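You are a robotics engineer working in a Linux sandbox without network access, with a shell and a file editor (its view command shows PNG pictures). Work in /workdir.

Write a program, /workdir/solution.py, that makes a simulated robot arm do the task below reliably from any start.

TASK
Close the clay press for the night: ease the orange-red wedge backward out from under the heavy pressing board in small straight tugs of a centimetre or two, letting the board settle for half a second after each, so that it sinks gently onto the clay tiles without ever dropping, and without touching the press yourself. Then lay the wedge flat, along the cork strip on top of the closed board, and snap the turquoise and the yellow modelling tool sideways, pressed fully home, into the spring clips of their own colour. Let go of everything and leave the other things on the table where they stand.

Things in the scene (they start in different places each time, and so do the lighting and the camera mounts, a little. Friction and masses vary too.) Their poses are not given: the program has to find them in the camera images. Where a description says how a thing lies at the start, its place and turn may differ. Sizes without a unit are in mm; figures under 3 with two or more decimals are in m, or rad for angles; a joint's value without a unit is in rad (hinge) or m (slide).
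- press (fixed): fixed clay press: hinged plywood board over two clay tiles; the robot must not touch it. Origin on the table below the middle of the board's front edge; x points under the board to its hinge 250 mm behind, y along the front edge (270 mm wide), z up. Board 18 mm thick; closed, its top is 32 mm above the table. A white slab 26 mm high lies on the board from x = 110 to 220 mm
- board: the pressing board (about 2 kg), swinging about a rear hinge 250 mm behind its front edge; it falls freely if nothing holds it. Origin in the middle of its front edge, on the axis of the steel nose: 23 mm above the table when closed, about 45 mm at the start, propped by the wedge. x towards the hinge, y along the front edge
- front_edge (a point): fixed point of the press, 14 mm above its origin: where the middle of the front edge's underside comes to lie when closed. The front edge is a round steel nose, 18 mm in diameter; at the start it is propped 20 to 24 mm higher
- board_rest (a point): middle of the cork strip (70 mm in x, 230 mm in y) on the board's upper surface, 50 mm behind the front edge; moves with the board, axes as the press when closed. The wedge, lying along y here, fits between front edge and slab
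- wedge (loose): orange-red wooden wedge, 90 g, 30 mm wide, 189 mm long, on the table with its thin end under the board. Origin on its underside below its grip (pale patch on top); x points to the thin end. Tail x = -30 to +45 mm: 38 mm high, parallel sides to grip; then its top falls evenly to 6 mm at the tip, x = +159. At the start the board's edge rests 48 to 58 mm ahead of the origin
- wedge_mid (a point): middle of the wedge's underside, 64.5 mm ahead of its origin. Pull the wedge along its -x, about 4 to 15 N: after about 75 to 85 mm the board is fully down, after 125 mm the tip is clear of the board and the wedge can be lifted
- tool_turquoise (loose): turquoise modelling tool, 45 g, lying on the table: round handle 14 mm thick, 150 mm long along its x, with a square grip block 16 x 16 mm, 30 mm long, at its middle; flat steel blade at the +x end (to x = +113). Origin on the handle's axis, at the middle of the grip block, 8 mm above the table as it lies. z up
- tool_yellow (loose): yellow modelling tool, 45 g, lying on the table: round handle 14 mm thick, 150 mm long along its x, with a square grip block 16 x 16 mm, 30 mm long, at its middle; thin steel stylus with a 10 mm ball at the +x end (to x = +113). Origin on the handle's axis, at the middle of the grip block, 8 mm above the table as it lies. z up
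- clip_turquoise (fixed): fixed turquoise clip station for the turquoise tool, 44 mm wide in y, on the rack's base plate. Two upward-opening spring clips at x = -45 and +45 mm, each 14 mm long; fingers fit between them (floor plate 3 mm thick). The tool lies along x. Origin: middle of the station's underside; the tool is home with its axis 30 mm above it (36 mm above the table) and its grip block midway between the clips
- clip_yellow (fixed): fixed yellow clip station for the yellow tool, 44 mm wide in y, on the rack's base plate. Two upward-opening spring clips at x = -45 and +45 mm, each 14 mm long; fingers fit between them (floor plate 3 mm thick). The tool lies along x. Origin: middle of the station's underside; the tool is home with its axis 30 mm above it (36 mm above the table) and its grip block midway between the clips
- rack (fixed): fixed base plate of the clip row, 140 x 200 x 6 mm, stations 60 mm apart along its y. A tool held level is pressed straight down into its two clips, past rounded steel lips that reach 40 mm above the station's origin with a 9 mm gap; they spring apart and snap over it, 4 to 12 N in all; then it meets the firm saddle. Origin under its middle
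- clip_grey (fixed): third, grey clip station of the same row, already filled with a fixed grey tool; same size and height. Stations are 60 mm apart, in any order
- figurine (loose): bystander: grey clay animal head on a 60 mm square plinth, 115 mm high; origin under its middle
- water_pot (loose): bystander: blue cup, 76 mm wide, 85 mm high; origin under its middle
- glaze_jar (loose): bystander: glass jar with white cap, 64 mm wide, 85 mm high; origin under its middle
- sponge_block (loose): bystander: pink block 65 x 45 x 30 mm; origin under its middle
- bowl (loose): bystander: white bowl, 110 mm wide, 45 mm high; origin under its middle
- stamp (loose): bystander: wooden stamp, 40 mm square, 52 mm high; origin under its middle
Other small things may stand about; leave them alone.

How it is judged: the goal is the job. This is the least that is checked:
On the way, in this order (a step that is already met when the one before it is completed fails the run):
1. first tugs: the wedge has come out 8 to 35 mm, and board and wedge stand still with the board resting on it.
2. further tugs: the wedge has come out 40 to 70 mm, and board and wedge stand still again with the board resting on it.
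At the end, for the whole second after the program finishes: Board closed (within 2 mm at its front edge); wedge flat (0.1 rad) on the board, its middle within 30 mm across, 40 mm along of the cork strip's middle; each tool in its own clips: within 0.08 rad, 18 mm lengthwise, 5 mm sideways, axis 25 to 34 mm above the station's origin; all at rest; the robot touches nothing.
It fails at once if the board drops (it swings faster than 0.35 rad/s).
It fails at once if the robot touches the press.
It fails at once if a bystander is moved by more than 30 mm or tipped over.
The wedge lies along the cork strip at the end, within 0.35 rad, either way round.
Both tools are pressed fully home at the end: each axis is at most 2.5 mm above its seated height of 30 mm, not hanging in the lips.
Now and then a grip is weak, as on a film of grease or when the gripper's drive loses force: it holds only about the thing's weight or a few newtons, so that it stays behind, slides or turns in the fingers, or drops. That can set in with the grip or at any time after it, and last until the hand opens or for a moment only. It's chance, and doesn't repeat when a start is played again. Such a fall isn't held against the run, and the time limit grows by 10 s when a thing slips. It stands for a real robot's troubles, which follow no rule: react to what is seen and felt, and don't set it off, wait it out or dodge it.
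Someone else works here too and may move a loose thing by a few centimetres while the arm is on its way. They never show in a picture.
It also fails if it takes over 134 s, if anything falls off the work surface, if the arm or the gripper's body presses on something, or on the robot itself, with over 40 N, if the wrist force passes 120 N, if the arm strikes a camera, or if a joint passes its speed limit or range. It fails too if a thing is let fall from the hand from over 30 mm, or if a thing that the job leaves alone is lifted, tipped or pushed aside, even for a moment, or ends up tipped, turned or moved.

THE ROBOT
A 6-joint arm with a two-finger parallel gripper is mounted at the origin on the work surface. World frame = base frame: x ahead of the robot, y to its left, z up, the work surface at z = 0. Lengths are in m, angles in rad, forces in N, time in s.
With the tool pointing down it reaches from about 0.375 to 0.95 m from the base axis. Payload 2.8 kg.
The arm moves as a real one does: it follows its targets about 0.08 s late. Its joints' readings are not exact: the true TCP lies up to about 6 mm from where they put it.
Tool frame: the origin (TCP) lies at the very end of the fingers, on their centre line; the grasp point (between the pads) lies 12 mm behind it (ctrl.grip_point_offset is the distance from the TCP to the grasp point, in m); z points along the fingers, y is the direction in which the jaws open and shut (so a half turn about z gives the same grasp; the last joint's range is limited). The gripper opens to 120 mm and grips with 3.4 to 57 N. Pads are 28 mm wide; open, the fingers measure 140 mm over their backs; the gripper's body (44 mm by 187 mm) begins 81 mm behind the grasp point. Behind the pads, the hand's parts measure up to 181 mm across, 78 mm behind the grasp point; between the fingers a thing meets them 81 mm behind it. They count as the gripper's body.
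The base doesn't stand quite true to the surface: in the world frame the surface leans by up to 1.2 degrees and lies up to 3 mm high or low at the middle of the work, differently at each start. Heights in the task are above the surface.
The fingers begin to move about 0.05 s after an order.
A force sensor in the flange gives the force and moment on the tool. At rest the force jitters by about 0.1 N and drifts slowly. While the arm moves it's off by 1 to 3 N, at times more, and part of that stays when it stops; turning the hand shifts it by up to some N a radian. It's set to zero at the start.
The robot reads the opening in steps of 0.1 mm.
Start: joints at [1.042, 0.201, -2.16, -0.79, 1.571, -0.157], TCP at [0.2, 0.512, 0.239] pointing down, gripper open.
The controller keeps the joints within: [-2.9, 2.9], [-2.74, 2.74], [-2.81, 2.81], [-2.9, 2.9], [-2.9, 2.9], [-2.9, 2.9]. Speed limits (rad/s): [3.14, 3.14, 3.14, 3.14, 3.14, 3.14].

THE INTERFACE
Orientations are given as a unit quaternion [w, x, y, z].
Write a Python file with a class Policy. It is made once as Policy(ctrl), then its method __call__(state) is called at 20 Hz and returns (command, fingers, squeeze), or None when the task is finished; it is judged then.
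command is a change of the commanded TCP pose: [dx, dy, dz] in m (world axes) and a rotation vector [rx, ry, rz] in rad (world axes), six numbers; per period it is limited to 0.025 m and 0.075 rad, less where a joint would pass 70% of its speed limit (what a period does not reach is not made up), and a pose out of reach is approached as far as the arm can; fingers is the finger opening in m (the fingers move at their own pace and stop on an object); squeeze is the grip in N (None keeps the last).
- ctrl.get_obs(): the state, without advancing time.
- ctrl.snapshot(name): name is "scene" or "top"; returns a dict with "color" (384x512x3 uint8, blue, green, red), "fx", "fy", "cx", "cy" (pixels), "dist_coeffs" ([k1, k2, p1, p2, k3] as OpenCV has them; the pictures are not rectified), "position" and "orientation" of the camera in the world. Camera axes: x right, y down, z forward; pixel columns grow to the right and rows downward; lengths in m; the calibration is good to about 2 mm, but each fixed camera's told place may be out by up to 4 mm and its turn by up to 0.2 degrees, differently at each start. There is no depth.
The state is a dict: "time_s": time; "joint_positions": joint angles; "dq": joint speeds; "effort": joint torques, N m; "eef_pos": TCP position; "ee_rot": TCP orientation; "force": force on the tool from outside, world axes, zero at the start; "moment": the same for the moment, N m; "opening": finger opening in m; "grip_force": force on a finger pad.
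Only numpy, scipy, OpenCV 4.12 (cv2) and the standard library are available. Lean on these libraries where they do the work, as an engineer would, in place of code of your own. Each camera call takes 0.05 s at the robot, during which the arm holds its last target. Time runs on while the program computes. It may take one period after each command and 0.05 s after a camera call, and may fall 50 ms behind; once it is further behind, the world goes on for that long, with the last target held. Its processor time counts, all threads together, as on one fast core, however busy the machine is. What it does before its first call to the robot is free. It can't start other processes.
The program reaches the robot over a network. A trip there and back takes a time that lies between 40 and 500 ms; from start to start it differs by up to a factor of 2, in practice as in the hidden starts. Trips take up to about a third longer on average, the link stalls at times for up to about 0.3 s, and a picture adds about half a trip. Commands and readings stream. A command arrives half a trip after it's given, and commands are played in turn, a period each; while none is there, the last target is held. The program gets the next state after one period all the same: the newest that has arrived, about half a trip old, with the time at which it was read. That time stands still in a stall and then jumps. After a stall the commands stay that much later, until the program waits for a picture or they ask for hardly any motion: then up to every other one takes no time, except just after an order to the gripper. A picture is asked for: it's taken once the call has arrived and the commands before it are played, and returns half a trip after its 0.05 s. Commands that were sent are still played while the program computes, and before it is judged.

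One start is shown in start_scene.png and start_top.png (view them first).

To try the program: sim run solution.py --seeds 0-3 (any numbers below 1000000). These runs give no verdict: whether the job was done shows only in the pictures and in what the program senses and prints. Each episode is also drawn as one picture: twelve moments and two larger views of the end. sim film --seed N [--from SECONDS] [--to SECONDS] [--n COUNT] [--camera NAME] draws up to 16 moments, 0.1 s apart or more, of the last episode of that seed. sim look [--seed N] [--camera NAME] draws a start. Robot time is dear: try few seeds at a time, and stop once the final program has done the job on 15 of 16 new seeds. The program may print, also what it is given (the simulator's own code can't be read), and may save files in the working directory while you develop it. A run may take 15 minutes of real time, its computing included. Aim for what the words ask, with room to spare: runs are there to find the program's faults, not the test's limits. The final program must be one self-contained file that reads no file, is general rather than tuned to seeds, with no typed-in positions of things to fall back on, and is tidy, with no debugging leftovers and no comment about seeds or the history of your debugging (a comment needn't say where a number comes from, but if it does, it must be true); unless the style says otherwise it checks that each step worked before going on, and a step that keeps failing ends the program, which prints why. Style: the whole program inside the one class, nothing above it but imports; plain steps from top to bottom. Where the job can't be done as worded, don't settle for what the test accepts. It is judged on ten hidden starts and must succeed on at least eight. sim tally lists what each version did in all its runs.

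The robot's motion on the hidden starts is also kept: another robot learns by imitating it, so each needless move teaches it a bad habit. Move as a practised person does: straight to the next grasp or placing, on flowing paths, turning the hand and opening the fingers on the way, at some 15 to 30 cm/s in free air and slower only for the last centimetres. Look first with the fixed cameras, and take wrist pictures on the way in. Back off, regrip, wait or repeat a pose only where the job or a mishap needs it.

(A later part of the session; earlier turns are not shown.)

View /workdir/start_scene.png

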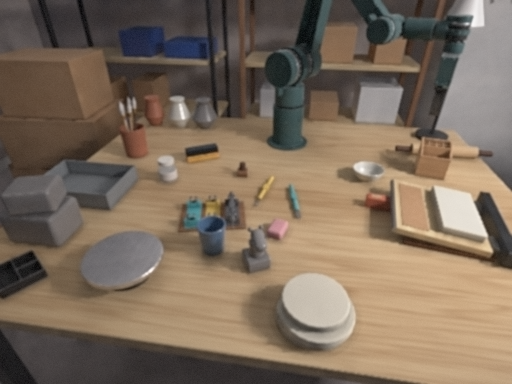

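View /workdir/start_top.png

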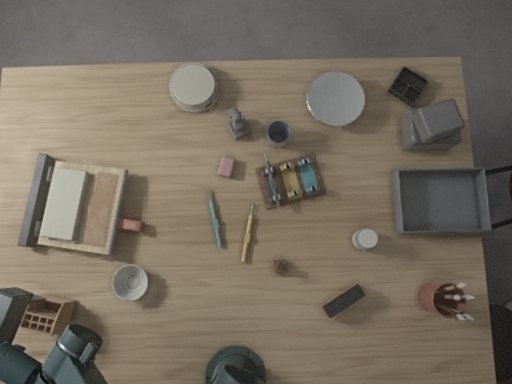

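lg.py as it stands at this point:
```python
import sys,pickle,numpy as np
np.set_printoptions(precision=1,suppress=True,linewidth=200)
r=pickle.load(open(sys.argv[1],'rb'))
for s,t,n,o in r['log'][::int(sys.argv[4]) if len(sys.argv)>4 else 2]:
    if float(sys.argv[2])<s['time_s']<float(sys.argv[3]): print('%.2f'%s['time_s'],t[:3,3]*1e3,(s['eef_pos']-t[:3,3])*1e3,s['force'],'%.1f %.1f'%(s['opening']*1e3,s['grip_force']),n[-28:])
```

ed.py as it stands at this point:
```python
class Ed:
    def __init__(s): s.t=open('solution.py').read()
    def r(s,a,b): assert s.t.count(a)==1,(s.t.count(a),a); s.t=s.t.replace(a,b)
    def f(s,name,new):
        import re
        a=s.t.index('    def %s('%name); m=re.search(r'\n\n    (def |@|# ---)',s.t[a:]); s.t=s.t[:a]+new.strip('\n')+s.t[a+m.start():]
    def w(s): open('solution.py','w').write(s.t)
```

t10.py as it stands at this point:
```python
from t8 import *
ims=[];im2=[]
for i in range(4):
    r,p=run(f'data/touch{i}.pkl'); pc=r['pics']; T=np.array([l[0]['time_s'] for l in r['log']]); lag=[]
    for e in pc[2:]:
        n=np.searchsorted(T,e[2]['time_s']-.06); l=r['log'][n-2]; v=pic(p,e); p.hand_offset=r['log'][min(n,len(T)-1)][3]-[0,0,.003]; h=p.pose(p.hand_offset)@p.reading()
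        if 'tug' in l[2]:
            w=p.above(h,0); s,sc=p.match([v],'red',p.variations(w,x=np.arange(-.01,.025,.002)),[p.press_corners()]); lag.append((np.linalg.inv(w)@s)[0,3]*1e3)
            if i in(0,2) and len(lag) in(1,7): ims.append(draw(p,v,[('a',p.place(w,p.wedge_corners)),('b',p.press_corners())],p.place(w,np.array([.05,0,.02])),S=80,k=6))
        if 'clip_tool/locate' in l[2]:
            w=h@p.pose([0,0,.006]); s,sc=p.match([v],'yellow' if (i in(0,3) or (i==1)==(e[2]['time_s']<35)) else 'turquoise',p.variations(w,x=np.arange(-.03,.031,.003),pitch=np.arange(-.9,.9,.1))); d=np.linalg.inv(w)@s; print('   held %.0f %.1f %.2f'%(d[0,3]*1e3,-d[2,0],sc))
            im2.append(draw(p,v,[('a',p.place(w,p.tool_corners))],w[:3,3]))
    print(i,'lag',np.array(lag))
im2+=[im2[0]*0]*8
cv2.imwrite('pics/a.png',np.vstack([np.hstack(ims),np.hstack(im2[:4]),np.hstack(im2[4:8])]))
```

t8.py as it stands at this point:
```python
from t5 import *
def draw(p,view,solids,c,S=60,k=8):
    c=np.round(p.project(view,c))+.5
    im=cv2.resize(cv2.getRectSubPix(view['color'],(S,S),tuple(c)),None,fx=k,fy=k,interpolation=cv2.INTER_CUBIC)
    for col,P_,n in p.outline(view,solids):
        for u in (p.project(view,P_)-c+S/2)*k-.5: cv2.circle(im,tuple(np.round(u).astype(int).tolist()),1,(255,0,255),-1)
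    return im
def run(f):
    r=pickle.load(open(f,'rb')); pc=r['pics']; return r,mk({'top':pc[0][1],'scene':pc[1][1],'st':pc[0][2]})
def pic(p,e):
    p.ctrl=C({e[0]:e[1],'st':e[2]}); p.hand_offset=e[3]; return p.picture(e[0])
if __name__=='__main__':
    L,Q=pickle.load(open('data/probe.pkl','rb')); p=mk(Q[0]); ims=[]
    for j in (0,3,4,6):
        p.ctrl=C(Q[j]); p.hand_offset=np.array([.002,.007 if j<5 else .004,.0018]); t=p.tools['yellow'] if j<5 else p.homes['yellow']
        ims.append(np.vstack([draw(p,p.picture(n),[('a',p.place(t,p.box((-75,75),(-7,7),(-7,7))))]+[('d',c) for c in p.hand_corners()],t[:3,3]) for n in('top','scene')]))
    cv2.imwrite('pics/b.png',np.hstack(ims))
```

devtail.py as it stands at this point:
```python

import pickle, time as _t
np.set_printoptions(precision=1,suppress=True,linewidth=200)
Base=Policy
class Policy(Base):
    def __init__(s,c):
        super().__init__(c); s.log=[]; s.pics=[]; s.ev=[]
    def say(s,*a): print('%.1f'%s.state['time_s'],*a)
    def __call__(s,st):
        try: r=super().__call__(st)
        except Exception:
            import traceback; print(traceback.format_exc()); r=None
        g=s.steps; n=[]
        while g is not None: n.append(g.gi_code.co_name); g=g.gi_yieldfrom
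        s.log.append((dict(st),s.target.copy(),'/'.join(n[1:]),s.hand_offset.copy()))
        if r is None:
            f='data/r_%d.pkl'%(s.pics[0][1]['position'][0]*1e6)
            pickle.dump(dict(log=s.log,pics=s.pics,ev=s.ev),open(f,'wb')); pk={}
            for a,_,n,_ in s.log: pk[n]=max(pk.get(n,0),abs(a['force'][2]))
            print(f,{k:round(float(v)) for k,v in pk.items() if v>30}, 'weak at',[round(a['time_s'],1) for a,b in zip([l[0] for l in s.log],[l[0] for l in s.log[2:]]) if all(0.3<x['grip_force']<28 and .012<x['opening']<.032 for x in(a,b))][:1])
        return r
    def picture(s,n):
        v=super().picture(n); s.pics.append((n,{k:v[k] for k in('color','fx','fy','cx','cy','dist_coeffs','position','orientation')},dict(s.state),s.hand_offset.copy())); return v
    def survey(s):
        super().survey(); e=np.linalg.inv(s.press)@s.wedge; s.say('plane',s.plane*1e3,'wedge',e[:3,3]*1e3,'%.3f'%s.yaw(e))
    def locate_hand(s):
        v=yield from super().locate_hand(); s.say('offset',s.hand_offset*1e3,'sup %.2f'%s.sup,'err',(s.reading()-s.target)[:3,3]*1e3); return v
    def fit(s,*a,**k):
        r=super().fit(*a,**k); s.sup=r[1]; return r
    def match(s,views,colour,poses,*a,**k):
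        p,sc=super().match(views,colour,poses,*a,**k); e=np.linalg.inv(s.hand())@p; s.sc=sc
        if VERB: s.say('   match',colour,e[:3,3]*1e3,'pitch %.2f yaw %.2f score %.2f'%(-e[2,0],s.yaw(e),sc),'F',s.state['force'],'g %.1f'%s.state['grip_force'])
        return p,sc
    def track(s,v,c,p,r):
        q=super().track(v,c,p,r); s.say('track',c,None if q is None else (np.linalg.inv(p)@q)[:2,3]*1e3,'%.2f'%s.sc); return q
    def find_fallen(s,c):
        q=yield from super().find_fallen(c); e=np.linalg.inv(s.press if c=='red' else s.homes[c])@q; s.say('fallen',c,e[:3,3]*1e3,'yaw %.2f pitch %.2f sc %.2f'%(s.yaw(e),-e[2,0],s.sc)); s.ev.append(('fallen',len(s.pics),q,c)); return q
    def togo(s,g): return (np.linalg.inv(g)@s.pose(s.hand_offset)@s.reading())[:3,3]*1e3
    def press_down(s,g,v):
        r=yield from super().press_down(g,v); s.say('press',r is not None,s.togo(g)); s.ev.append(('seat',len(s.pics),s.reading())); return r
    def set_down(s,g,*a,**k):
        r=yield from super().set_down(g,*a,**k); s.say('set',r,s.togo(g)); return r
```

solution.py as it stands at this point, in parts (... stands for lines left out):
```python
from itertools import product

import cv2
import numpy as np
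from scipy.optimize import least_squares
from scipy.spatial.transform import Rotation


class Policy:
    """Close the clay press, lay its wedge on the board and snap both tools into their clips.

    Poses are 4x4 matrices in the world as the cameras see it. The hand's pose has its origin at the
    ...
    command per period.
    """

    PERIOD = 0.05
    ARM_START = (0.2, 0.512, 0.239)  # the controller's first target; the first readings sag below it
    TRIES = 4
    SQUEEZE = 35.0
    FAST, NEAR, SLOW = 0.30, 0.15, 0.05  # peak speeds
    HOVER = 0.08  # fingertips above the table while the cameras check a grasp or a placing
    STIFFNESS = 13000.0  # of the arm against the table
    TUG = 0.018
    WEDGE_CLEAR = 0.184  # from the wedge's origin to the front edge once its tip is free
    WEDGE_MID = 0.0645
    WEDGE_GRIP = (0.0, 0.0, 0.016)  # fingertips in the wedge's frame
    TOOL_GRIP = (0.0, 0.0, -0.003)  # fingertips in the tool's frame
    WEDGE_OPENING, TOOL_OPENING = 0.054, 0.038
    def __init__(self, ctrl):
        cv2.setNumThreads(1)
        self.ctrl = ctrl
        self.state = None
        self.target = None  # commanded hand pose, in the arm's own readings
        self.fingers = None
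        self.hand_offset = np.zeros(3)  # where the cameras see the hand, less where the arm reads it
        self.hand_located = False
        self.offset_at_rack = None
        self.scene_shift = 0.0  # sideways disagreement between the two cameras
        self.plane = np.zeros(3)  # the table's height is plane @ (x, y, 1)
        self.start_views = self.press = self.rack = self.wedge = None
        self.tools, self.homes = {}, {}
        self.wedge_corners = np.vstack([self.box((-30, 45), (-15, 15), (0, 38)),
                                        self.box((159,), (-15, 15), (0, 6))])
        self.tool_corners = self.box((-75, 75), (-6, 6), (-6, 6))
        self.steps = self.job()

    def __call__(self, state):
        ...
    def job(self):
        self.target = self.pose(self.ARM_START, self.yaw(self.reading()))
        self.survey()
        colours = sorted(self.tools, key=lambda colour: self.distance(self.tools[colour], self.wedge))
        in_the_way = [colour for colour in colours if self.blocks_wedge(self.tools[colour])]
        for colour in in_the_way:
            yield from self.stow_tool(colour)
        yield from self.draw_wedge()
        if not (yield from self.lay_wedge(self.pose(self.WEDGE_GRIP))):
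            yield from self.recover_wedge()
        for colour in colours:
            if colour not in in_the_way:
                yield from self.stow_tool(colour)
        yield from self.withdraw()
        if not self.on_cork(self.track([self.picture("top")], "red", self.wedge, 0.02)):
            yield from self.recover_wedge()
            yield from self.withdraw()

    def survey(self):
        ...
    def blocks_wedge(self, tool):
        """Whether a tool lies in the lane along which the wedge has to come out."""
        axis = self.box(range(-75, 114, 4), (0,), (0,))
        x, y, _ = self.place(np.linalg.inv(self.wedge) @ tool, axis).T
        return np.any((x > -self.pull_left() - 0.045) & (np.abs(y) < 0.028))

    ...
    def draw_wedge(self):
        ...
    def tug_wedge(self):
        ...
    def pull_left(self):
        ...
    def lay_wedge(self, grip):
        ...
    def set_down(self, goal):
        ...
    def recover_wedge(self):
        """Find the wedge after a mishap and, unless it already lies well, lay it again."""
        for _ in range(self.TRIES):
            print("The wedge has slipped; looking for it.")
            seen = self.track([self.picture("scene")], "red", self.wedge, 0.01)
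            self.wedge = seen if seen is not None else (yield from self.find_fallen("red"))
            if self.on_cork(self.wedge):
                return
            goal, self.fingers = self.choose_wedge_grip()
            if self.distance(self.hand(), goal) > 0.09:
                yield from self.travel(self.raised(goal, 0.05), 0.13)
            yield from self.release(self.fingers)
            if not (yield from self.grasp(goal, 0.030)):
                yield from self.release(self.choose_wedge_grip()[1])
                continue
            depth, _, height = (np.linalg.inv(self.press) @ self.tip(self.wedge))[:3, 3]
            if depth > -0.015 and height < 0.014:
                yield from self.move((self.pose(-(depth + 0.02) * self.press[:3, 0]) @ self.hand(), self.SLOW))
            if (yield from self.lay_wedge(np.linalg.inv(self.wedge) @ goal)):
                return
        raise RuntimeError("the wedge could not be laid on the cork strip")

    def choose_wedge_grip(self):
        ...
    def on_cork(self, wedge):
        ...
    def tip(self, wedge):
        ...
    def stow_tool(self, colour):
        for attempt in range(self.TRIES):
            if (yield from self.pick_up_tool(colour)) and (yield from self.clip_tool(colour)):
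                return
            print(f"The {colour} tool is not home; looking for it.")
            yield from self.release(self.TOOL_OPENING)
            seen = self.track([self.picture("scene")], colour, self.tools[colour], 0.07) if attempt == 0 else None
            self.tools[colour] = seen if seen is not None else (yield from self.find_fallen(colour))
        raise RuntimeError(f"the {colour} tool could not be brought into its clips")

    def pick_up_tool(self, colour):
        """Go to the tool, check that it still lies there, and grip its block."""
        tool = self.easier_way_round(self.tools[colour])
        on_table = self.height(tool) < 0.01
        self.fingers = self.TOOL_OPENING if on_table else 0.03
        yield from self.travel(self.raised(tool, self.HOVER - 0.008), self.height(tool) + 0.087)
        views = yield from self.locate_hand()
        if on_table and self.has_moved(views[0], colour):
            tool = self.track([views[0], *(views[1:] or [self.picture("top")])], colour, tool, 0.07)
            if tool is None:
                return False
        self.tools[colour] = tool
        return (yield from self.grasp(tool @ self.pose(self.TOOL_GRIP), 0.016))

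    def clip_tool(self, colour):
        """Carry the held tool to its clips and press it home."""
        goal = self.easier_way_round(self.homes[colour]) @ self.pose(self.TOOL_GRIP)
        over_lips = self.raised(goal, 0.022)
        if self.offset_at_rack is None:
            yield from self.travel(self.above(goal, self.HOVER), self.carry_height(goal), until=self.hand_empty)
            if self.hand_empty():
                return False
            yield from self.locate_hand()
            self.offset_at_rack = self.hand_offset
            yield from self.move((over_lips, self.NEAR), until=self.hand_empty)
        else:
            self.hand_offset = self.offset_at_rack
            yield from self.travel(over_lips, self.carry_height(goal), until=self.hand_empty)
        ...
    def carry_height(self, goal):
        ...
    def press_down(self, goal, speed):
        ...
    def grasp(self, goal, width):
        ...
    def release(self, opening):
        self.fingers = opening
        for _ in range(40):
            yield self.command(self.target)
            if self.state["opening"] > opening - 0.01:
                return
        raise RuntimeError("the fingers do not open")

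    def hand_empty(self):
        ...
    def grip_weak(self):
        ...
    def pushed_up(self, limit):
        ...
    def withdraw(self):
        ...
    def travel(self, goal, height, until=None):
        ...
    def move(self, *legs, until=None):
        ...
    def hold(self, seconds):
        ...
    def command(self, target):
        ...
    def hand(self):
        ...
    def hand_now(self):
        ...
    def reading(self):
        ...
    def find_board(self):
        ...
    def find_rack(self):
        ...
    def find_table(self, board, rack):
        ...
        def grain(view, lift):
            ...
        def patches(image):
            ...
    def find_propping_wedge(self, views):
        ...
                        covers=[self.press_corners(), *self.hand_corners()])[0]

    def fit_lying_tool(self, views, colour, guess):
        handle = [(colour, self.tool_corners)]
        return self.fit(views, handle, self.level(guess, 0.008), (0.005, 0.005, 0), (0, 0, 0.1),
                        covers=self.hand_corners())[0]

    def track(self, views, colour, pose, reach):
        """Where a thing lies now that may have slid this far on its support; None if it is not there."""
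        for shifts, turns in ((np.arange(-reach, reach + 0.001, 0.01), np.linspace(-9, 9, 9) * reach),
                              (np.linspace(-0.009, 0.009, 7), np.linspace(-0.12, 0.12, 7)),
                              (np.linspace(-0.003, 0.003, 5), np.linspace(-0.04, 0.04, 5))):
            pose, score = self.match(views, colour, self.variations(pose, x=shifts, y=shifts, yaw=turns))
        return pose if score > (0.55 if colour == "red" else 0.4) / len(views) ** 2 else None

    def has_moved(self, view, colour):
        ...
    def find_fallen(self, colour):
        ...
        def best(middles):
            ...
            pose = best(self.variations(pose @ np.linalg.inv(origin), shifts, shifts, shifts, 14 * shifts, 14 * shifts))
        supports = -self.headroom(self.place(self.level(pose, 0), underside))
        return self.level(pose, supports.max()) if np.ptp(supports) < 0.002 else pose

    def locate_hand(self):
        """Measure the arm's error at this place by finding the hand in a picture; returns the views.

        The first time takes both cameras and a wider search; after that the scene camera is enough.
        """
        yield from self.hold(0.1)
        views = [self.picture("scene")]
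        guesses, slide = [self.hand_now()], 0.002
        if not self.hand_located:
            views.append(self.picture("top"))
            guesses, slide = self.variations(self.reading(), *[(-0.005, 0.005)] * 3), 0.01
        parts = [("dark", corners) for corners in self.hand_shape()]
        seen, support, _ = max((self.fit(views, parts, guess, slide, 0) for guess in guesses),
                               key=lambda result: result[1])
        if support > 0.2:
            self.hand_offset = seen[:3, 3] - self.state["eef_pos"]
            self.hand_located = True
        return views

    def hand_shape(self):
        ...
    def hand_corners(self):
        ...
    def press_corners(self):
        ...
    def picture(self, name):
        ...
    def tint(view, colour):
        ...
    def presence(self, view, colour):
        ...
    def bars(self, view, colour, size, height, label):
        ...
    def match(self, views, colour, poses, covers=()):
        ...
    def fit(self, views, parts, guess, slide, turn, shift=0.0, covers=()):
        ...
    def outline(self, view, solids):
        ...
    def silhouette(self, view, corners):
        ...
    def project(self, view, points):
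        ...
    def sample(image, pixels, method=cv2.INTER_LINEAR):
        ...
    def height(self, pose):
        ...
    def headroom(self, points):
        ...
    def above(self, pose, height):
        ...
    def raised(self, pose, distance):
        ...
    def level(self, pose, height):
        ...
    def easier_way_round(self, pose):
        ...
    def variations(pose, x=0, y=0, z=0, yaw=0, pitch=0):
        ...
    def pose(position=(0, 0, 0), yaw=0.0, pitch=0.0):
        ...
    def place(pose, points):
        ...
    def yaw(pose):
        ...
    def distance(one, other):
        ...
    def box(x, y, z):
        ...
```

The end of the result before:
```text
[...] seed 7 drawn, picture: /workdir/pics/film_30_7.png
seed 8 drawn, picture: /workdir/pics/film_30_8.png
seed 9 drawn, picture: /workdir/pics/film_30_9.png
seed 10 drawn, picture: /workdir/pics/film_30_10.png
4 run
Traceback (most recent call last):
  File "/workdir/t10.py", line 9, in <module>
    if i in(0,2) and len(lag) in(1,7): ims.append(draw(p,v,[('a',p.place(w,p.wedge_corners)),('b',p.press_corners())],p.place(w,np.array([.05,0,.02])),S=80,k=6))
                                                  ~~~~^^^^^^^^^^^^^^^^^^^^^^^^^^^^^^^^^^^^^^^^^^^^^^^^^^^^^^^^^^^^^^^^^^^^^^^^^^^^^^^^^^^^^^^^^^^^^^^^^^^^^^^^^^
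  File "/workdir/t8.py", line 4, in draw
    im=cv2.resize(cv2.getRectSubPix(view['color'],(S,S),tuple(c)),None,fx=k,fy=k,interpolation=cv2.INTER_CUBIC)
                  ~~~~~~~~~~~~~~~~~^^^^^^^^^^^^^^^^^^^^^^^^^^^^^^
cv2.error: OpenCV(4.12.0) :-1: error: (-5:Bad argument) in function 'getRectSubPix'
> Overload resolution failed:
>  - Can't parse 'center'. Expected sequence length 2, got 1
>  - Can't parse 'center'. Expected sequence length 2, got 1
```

```bash
cd /workdir; python3 lg.py data/r_362964.pkl 18 20; sed -i 's/c=np.round(p.project(view,c))+.5/c=np.round(p.project(view,c)).ravel()+.5/' t8.py; python3 t10.py | grep lag; cat > t13.py <<'E'
from t8 import *; import glob
ims=[]
for f in sorted(glob.glob('data/r_*.pkl')):
    r,p=run(f); pc=r['pics']; vs=[pic(p,pc[j]) for j in(2,3)]; rd=p.reading(); parts=[('dark',c) for c in p.hand_shape()]
    if abs(p.yaw(rd))<.8: continue
    F=[p.fit(vs,parts,g,.01,0) for g in p.variations(rd,*[(-.005,.005)]*3)]; F.sort(key=lambda a:-a[1]); print(f,[(np.round((a[0]-rd)[:3,3]*1e3).tolist(),int(a[1]*100)) for a in F[:5]],'next',[e[3]*1e3 for e in pc if abs(e[3]-pc[4][3]).max()>0 and e[3].any()][0])
    s=F[0][0]; ims.append(np.vstack([draw(p,v,[(c,p.place(s,k)) for c,k in parts],s[:3,3]+[0,0,.09],S=100,k=5)[:,100:400] for v in vs]))
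cv2.imwrite('pics/a.png',np.hstack(ims))
E
python3 t13.py
```

View /workdir/pics/a.png

View /workdir/pics/film_30_9.png

```text
18.10 [ 564.7 -103.6   -0.5] [ 1.1 -0.5 21.6] [1.  1.9 0.1] 38.0 0.0 tool/pick_up_tool/grasp/hold
18.18 [ 564.7 -103.6   -0.5] [ 0.6 -0.4 12. ] [1.4 1.  0.8] 38.0 0.8 stow_tool/pick_up_tool/grasp
18.23 [ 564.7 -103.6   -0.5] [ 3.2 -1.3 11.4] [-2.1  0.8 15.1] 38.0 6.4 stow_tool/pick_up_tool/grasp
18.40 [ 564.7 -103.6   -0.5] [ 9.9 -3.3 10.7] [ 2.1  2.9 25.4] 38.0 9.6 stow_tool/pick_up_tool/grasp
18.49 [ 564.7 -103.6   -0.5] [11.1 -2.8 10.5] [-3.2  3.6 37.1] 38.0 18.1 stow_tool/pick_up_tool/grasp
18.60 [ 564.7 -103.6   -0.5] [11.1 -0.9  9.8] [-1.8  9.3 34.1] 28.4 18.2 stow_tool/pick_up_tool/grasp
18.70 [ 564.7 -103.6   -0.5] [13.  -6.  12.1] [ 0.7  0.6 46.3] 13.1 41.8 stow_tool/pick_up_tool/grasp
18.78 [ 564.7 -103.6   -0.5] [13.  -5.8 12.2] [-0.1 -0.  36.1] 13.0 37.2 stow_tool/release
18.88 [ 564.7 -103.6   -0.5] [13.  -5.8 12.2] [ 1.3 -0.8 33.9] 13.0 35.6 stow_tool/release
18.99 [ 564.7 -103.6   -0.5] [13.  -5.8 12.2] [ 0.8 -0.7 34.1] 13.0 36.0 stow_tool/release
19.09 [ 564.7 -103.6   -0.5] [13.  -5.8 12.2] [ 1.  -0.8 34.5] 13.0 36.1 stow_tool/release
19.19 [ 564.7 -103.6   -0.5] [10.9 -3.8  9.6] [3.8 2.5 8.9] 17.7 5.0 stow_tool/release
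19.29 [ 564.7 -103.6    6.3] [ 5.  -2.6 -3.5] [1.  2.1 0.1] 34.7 0.0 llen/find_fallen/travel/move
19.38 [ 564.7 -103.6   24. ] [  5.1  -2.3 -21.3] [2.1 1.3 0.2] 37.5 0.0 llen/find_fallen/travel/move
19.50 [ 564.7 -103.6   48.7] [  3.4  -1.6 -47.3] [1.9 1.3 0.5] 37.9 0.0 llen/find_fallen/travel/move
19.58 [ 564.6 -103.3   76.1] [  1.9  -1.6 -75.8] [ 1.4  1.4 -0.2] 38.0 0.0 llen/find_fallen/travel/move
19.69 [563.5 -98.7 102.3] [   1.8   -5.8 -102.7] [2.2 1.5 0.6] 38.0 0.0 llen/find_fallen/travel/move
19.79 [561.2 -88.9 123.2] [  -1.2  -13.8 -122.8] [-0.4  1.8 -3.1] 38.0 0.0 llen/find_fallen/travel/move
19.89 [557.8 -74.6 134.8] [   3.3  -28.5 -115.8] [ 1.6  1.  -0.2] 38.0 0.0 llen/find_fallen/travel/move
19.98 [553.5 -56.3 136. ] [  8.2 -46.8 -94.1] [ 1.  -0.9 -0.7] 38.0 0.0 llen/find_fallen/travel/move
0 lag [ 24. -10.  -8. -10. -10.  -8.  -8.  -8. -10.]
1 lag [ 24.  -8. -10. -10. -10. -10. -10. -10. -10.]
2 lag [ -2.  -2.  -2.  -2.  -4.  -2. -10. -10. -10.]
3 lag []
data/r_293534.pkl [([-0.0, -2.0, 11.0], 36), ([0.0, -2.0, 10.0], 35), ([0.0, -2.0, 6.0], 35), ([0.0, -2.0, 7.0], 34), ([0.0, -2.0, 7.0], 34)] next [ 1.1 -3.6  6.4]
data/r_324260.pkl [([6.0, -0.0, 13.0], 36), ([6.0, -0.0, 13.0], 36), ([6.0, -0.0, 12.0], 36), ([6.0, -0.0, 12.0], 36), ([5.0, -1.0, 11.0], 28)] next [ 4.6 -0.9 13. ]
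data/r_325418.pkl [([1.0, -1.0, 5.0], 35), ([1.0, -1.0, 5.0], 35), ([1.0, -1.0, 6.0], 35), ([1.0, -1.0, 6.0], 35), ([1.0, -1.0, 6.0], 32)] next [ 0.7 -2.2  5.6]
data/r_331236.pkl [([2.0, 8.0, 0.0], 45), ([2.0, 8.0, 0.0], 45), ([2.0, 8.0, 1.0], 45), ([2.0, 8.0, -0.0], 45), ([3.0, 8.0, -1.0], 45)] next [2.7 8.5 2.2]
data/r_364966.pkl [([3.0, -1.0, 4.0], 38), ([2.0, -1.0, 4.0], 38), ([3.0, -1.0, 4.0], 38), ([3.0, -1.0, 4.0], 38), ([3.0, -1.0, 4.0], 38)] next [ 1.4 -1.7  3.7]
```

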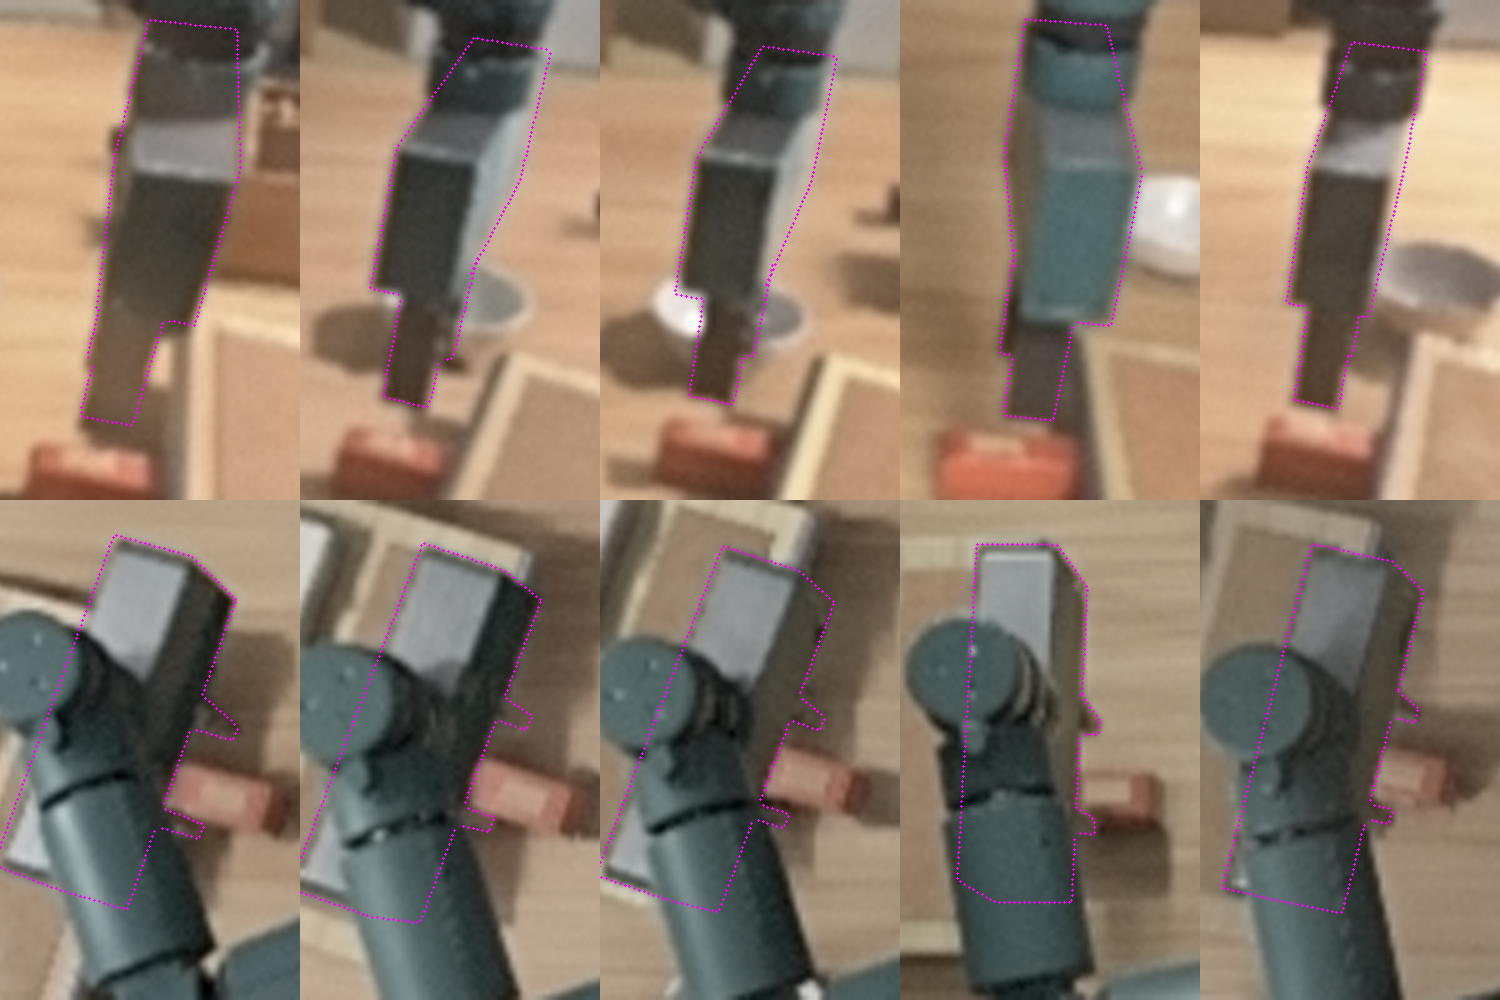

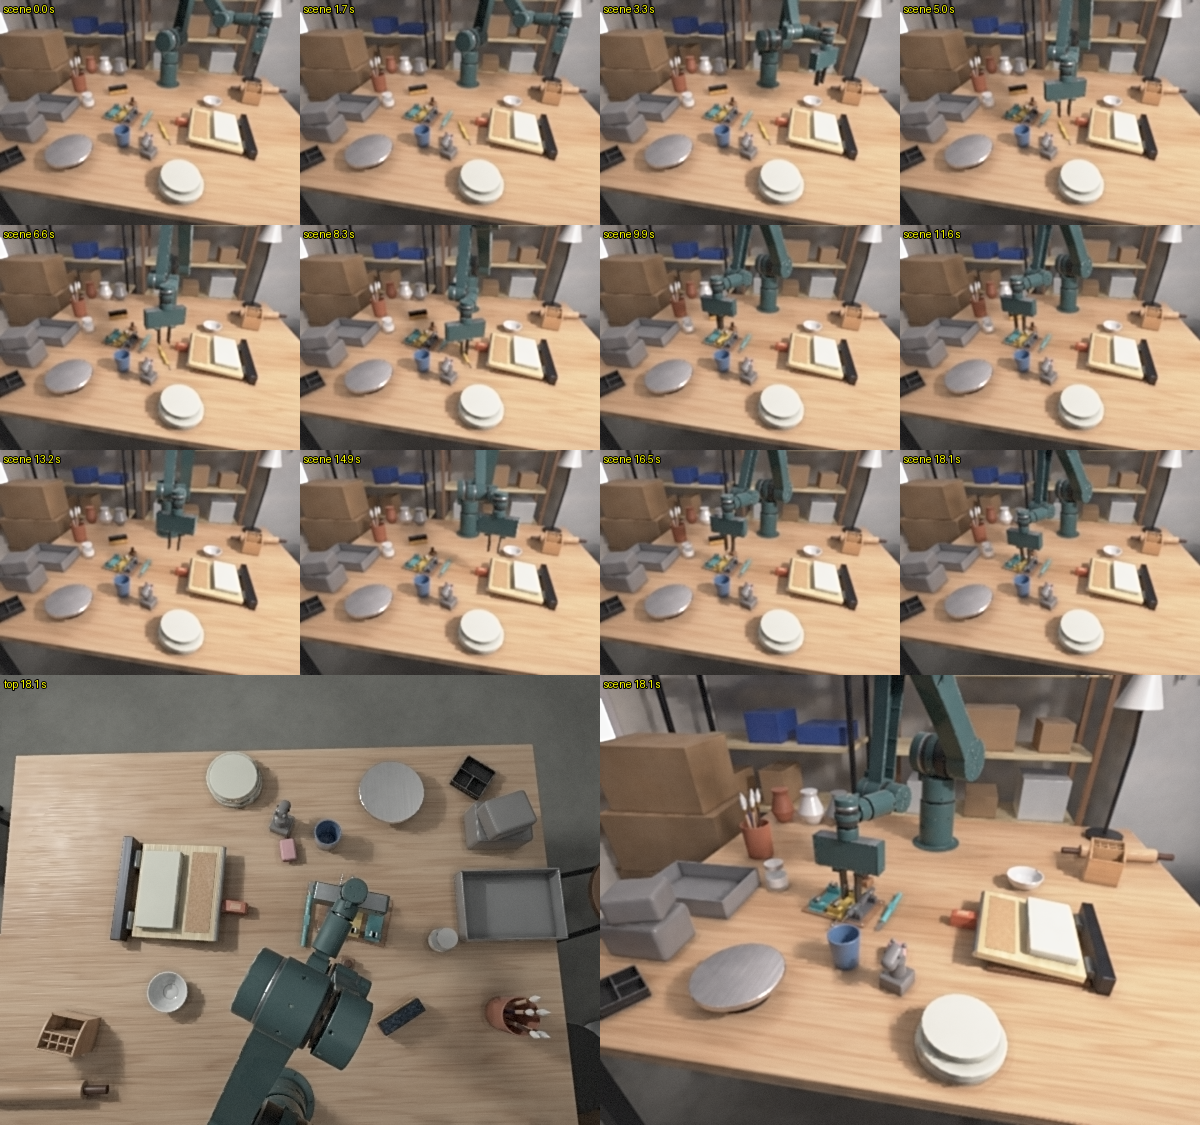

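```bash
cd /workdir; python3 - <<'E'
from ed import *; e=Ed()
e.f('pick_up_tool','''
    def pick_up_tool(self, colour):
        """Go to the tool, look whether it still lies there, and grip its block."""
        goal, self.fingers = self.choose_tool_grip(colour)
        yield from self.travel(self.raised(goal, self.HOVER - 0.005), self.height(goal) + 0.09)
        views = yield from self.locate_hand()
        on_table = self.height(self.tools[colour]) < 0.01
        if on_table and not self.follow_tool(views[0], colour):
            return False
        goal, self.fingers = self.choose_tool_grip(colour)
        return (yield from self.grasp(goal, 0.016, 0.012 if on_table else 0.035))

    def choose_tool_grip(self, colour):
        """The hand pose for a tool, and an opening that keeps the fingers off the rack and the other tool."""
        goal = self.easier_way_round(self.tools[colour]) @ self.pose(self.TOOL_GRIP)
        other = next(self.place(tool, self.tool_axis) for name, tool in self.tools.items() if name != colour)
        for opening in (self.TOOL_OPENING, 0.030):
            span = opening * 500 + 11
            tips = self.place(goal, self.box((-15, 0, 15), (-span, 9 - span, span - 9, span), (0,)))
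            if self.height(goal) < 0.01 and self.headroom(tips).min() > 0 and cdist(tips, other).min() > 0.01:
                return goal, opening
        return goal, 0.024
''')
e.r('from scipy.spatial.transform','from scipy.spatial.distance import cdist\nfrom scipy.spatial.transform')
e.r('''        axis = self.box(range(-75, 114, 4), (0,), (0,))\n''','')
e.r('@ tool, axis)','@ tool, self.tool_axis)')
e.r('        self.steps = self.job()','        self.tool_axis = self.box(range(-75, 114, 4), (0,), (0,))\n        self.steps = self.job()')
e.f('has_moved','''
    def follow_tool(self, view, colour):
        """Update a lying tool's pose if the scene camera shows that it has been moved. False if it is gone."""
        tool = self.tools[colour]
        now = self.track(view, colour, tool, 0.07)
        if now is None:
            return False
        # Comparing with the first picture takes this slanted view's bias out of the measured move.
        before = self.track(self.start_views["scene"], colour, tool, 0)
        moved = now if before is None else now @ np.linalg.inv(before) @ tool
        if all(np.abs(self.place(pose - tool, self.tool_corners)).max() > 0.006 for pose in (now, moved)):
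            print(f"The {colour} tool has been moved.")
            self.tools[colour] = moved
        return True
''')
e.r('def track(self, views,','def track(self, view,'); e.r('pose, score = self.match(views, colour, self.variations(pose, x=shifts','pose, score = self.match([view], colour, self.variations(pose, x=shifts'); e.r(' / len(views) ** 2','')
e.t=e.t.replace('self.track([self.picture("scene")],','self.track(self.picture("scene"),').replace('self.track([self.picture("top")],','self.track(self.picture("top"),')
e.r('self.hand_located = True','self.hand_located |= abs(seen[0, 0]) > 0.7')
e.r('The first time takes both cameras and a wider search; after that the scene camera is enough.','''It takes both cameras and a wider search until the scene camera has once seen the hand
        side-on, which shows its height best. After that the scene camera is enough.''')
e.f('grasp','''
    def grasp(self, goal, width, slow_stretch=0.012):
        """Bring the open fingers to the goal and close them. Tells whether they hold this width."""
        legs = [(goal, self.SLOW)]
        away = (np.linalg.inv(goal) @ self.hand())[:3, 3]
        if away[2] > 0.03:
            legs = [(self.raised(goal, slow_stretch), self.NEAR), (goal, self.CREEP)]
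            if np.hypot(*away[:2]) > 0.012:
                legs.insert(0, (self.raised(goal, 0.7 * away[2]), self.NEAR))
        if not (yield from self.move(*legs, until=self.pushed_up(10))):
            yield from self.move((self.raised(self.hand_now(), 0.001), self.FAST))
        yield from self.hold(0.1)
        self.fingers = 0.0
        openings = []
        while len(openings) < 30 and not (len(openings) > 2 and openings[-3] < width + 0.003):
            yield self.command(self.target)
            openings.append(self.state["opening"])
        return abs(self.state["opening"] - width) < 0.003
''')
e.r('FAST, NEAR, SLOW = 0.30, 0.15, 0.05','FAST, NEAR, SLOW, CREEP = 0.32, 0.18, 0.05, 0.025')
e.r('if self.state["opening"] > opening - 0.01:','if self.state["opening"] > opening - 0.007:')
e.r('''looking for it.")
            yield from self.release(self.TOOL_OPENING)''','''looking for it.")
            yield from self.release(self.choose_tool_grip(colour)[1])''')
e.w()
s=open('devtail.py').read()
s=s.replace("        if r is None:\n","        if len(s.log)%40==0 and s.ev and s.ev[-1][0]=='fallen': pickle.dump(dict(log=s.log,pics=s.pics,ev=s.ev),open('data/r_%d.pkl'%(s.pics[0][1]['position'][0]*1e6),'wb'))\n        if r is None:\n")
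open('devtail.py','w').write(s)
E
(cat solution.py; echo "VERB=0;SALT=0"; cat devtail.py injtail.py) > dev.py; sim run dev.py --seeds 8,9,11,12 | grep -v offset
```

```text
seed 8: ran (80.5 s, 1.42 s of it while the program computed)
  peaks (forces smoothed over 0.04 s; joint_speed as a share of its limit): {'wrist_N': 49.75, 'joint_speed': 0.57}; upsets: ['tool_turquoise was moved 16 mm at 15.6 s']
  printed:
    1.1 plane [-5.  -3.2 -1.7] wedge [-55.9  -4.7   0. ] -0.000
    {'lay_wedge': 28, 'clip_tool': 36}
    The wedge has slipped; looking for it.
    22.9 track red None -0.30
    26.4 fallen red [-61.6 -81.9   0. ] yaw 1.42 pitch 0.00 sc 0.83
    33.1 set True [-0.6  0.9 -2.3]
    36.6 track turquoise [ 5.9 11.6] 0.81
    36.6 track turquoise [ 3.  -1.5] 0.79
    The turquoise tool has been moved.
    42.1 press False [-3.3  1.6 38.6]
    The turquoise tool slid in the fingers; gripping it again.
    The turquoise tool is not home; looking for it.
    46.0 track turquoise None -0.23
    49.5 fallen turquoise [3.4 3.6 3.7] yaw -0.02 pitch 0.04 sc 0.72
    The turquoise tool is not home; looking for it.
    60.0 fallen turquoise [3.3 2.7 4. ] yaw 0.02 pitch -0.00 sc 0.74
    68.5 press True [-0.3  0.   4. ]
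    71.2 track yellow [-3.  -0.2] 0.82
    71.2 track yellow [-3.  0.] 0.84
    77.1 press True [-0.2  0.4 -2. ]
    78.9 track red [0. 0.] 0.83
    data/r_349116.pkl {'stow_tool/clip_tool/release': 38, 'stow_tool/clip_tool/press_down/press_down/move': 32} weak at [54.9]
seed 9: ran (77.08 s, 1.44 s of it while the program computed)
  peaks (forces smoothed over 0.04 s; joint_speed as a share of its limit): {'wrist_N': 34.9, 'joint_speed': 0.55}; upsets: ['tool_turquoise was moved 22 mm at 4.2 s']
  printed:
    0.9 plane [-9.3 -3.7  8. ] wedge [-49.8  31.9   0. ] -0.003
    {'lay_wedge': 44, 'clip_tool': 29}
    5.7 track yellow [-2.5 -4.5] 0.93
    5.7 track yellow [ 1.6 -4.4] 0.94
    10.5 press False [ 1.7 -1.3 46.9]
    The yellow tool slid in the fingers; gripping it again.
    The yellow tool is not home; looking for it.
    13.6 track yellow None -0.12
    16.8 fallen yellow [  1.3 -24.1 -19.4] yaw 0.02 pitch 0.02 sc 0.44
    The yellow tool is not home; looking for it.
    26.6 fallen yellow [ -2.4 -25.1 -22. ] yaw 0.03 pitch -0.01 sc 0.49
    35.5 press True [-0.2 -0.7 -0.4]
    The wedge is not held; gripping it again.
    The wedge is not held; gripping it again.
    60.9 set True [ 1.5  1.3 -0.7]
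    63.3 track turquoise [-20. -17.] 0.89
    63.3 track turquoise [-0.  -3.1] 0.91
    The turquoise tool has been moved.
    The turquoise tool is not home; looking for it.
    67.0 track turquoise [0. 3.] 0.91
    68.5 track turquoise [0. 0.] 0.91
    68.5 track turquoise [12.   7.5] 0.91
    73.8 press True [-0.9 -1.7 -0.6]
    75.5 track red [8.4 2.9] 0.81
    data/r_335106.pkl {} weak at [21.8]
seed 11: ran (68.44 s, 1.64 s of it while the program computed)
  peaks (forces smoothed over 0.04 s; joint_speed as a share of its limit): {'wrist_N': 7.56, 'joint_speed': 0.58}
  printed:
    0.8 plane [ 4.7 -6.3 -7.5] wedge [-47.8 -38.3   0. ] 0.001
    {'lay_wedge': 15, 'clip_tool': 40}
    The wedge has slipped; looking for it.
    20.5 track red None -0.40
    23.6 fallen red [-171.6  -31.5   -0. ] yaw -0.15 pitch 0.00 sc 0.55
    31.1 set True [ 0.1  0.7 -1.7]
    34.0 track yellow [0. 3.] 0.92
    34.0 track yellow [0. 3.] 0.90
    The yellow tool is not home; looking for it.
    37.6 track yellow [ 0. -3.] 0.90
    38.9 track yellow [0. 0.] 0.91
    38.9 track yellow [-3.   4.5] 0.90
    The yellow tool is not home; looking for it.
    46.6 fallen yellow [ -1.5 -12.6   2. ] yaw -0.28 pitch 0.22 sc 0.57
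    The yellow tool is not home; looking for it.
    56.7 fallen yellow [  0.6 -13.2   3.5] yaw -0.27 pitch 0.22 sc 0.58
    The yellow tool is not home; looking for it.
    66.8 fallen yellow [ -1.5 -11.5   5.2] yaw -0.30 pitch 0.22 sc 0.58
    Stopped: the yellow tool could not be brought into its clips
    data/r_305196.pkl {} weak at [36.0]
seed 12: ran (67.41 s, 1.44 s of it while the program computed)
  peaks (forces smoothed over 0.04 s; joint_speed as a share of its limit): {'wrist_N': 82.01, 'joint_speed': 0.53}
  printed:
    0.7 plane [ 18.1  -9.4 -12.9] wedge [-58.2  10.8   0.1] 0.002
    {'lay_wedge': 29, 'clip_tool': 41}
    The wedge has slipped; looking for it.
    18.7 track red None -0.33
    21.8 fallen red [-55.8 -56.6  -0. ] yaw 1.73 pitch -0.00 sc 0.76
    28.4 set True [-0.6  0.7 -2. ]
    31.4 track yellow [9. 0.] 0.91
    31.4 track yellow [9. 0.] 0.92
    36.5 press False [-0.8  0.6 29.5]
    The yellow tool slid in the fingers; gripping it again.
    The yellow tool is not home; looking for it.
    39.4 track yellow None -0.40
    42.4 fallen yellow [-31.   28.5 -16.3] yaw -0.33 pitch -0.22 sc 0.60
    The yellow tool is not home; looking for it.
    50.1 fallen yellow [-34.8  29.6 -17.1] yaw -0.31 pitch -0.21 sc 0.60
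    The yellow tool is not home; looking for it.
    57.8 fallen yellow [-31.   28.5 -16.3] yaw -0.33 pitch -0.22 sc 0.61
    The yellow tool is not home; looking for it.
    65.8 fallen yellow [-34.8  29.6 -17.1] yaw -0.31 pitch -0.21 sc 0.60
    Stopped: the yellow tool could not be brought into its clips
    data/r_310671.pkl {'stow_tool/pick_up_tool/grasp/move': 51, 'stow_tool/pick_up_tool/grasp/hold': 61, 'stow_tool/pick_up_tool/grasp': 67} weak at [45.7]
seed 8 drawn, picture: /workdir/pics/film_34_8.png
seed 9 drawn, picture: /workdir/pics/film_34_9.png
seed 11 drawn, picture: /workdir/pics/film_34_11.png
seed 12 drawn, picture: /workdir/pics/film_34_12.png
4 run
```

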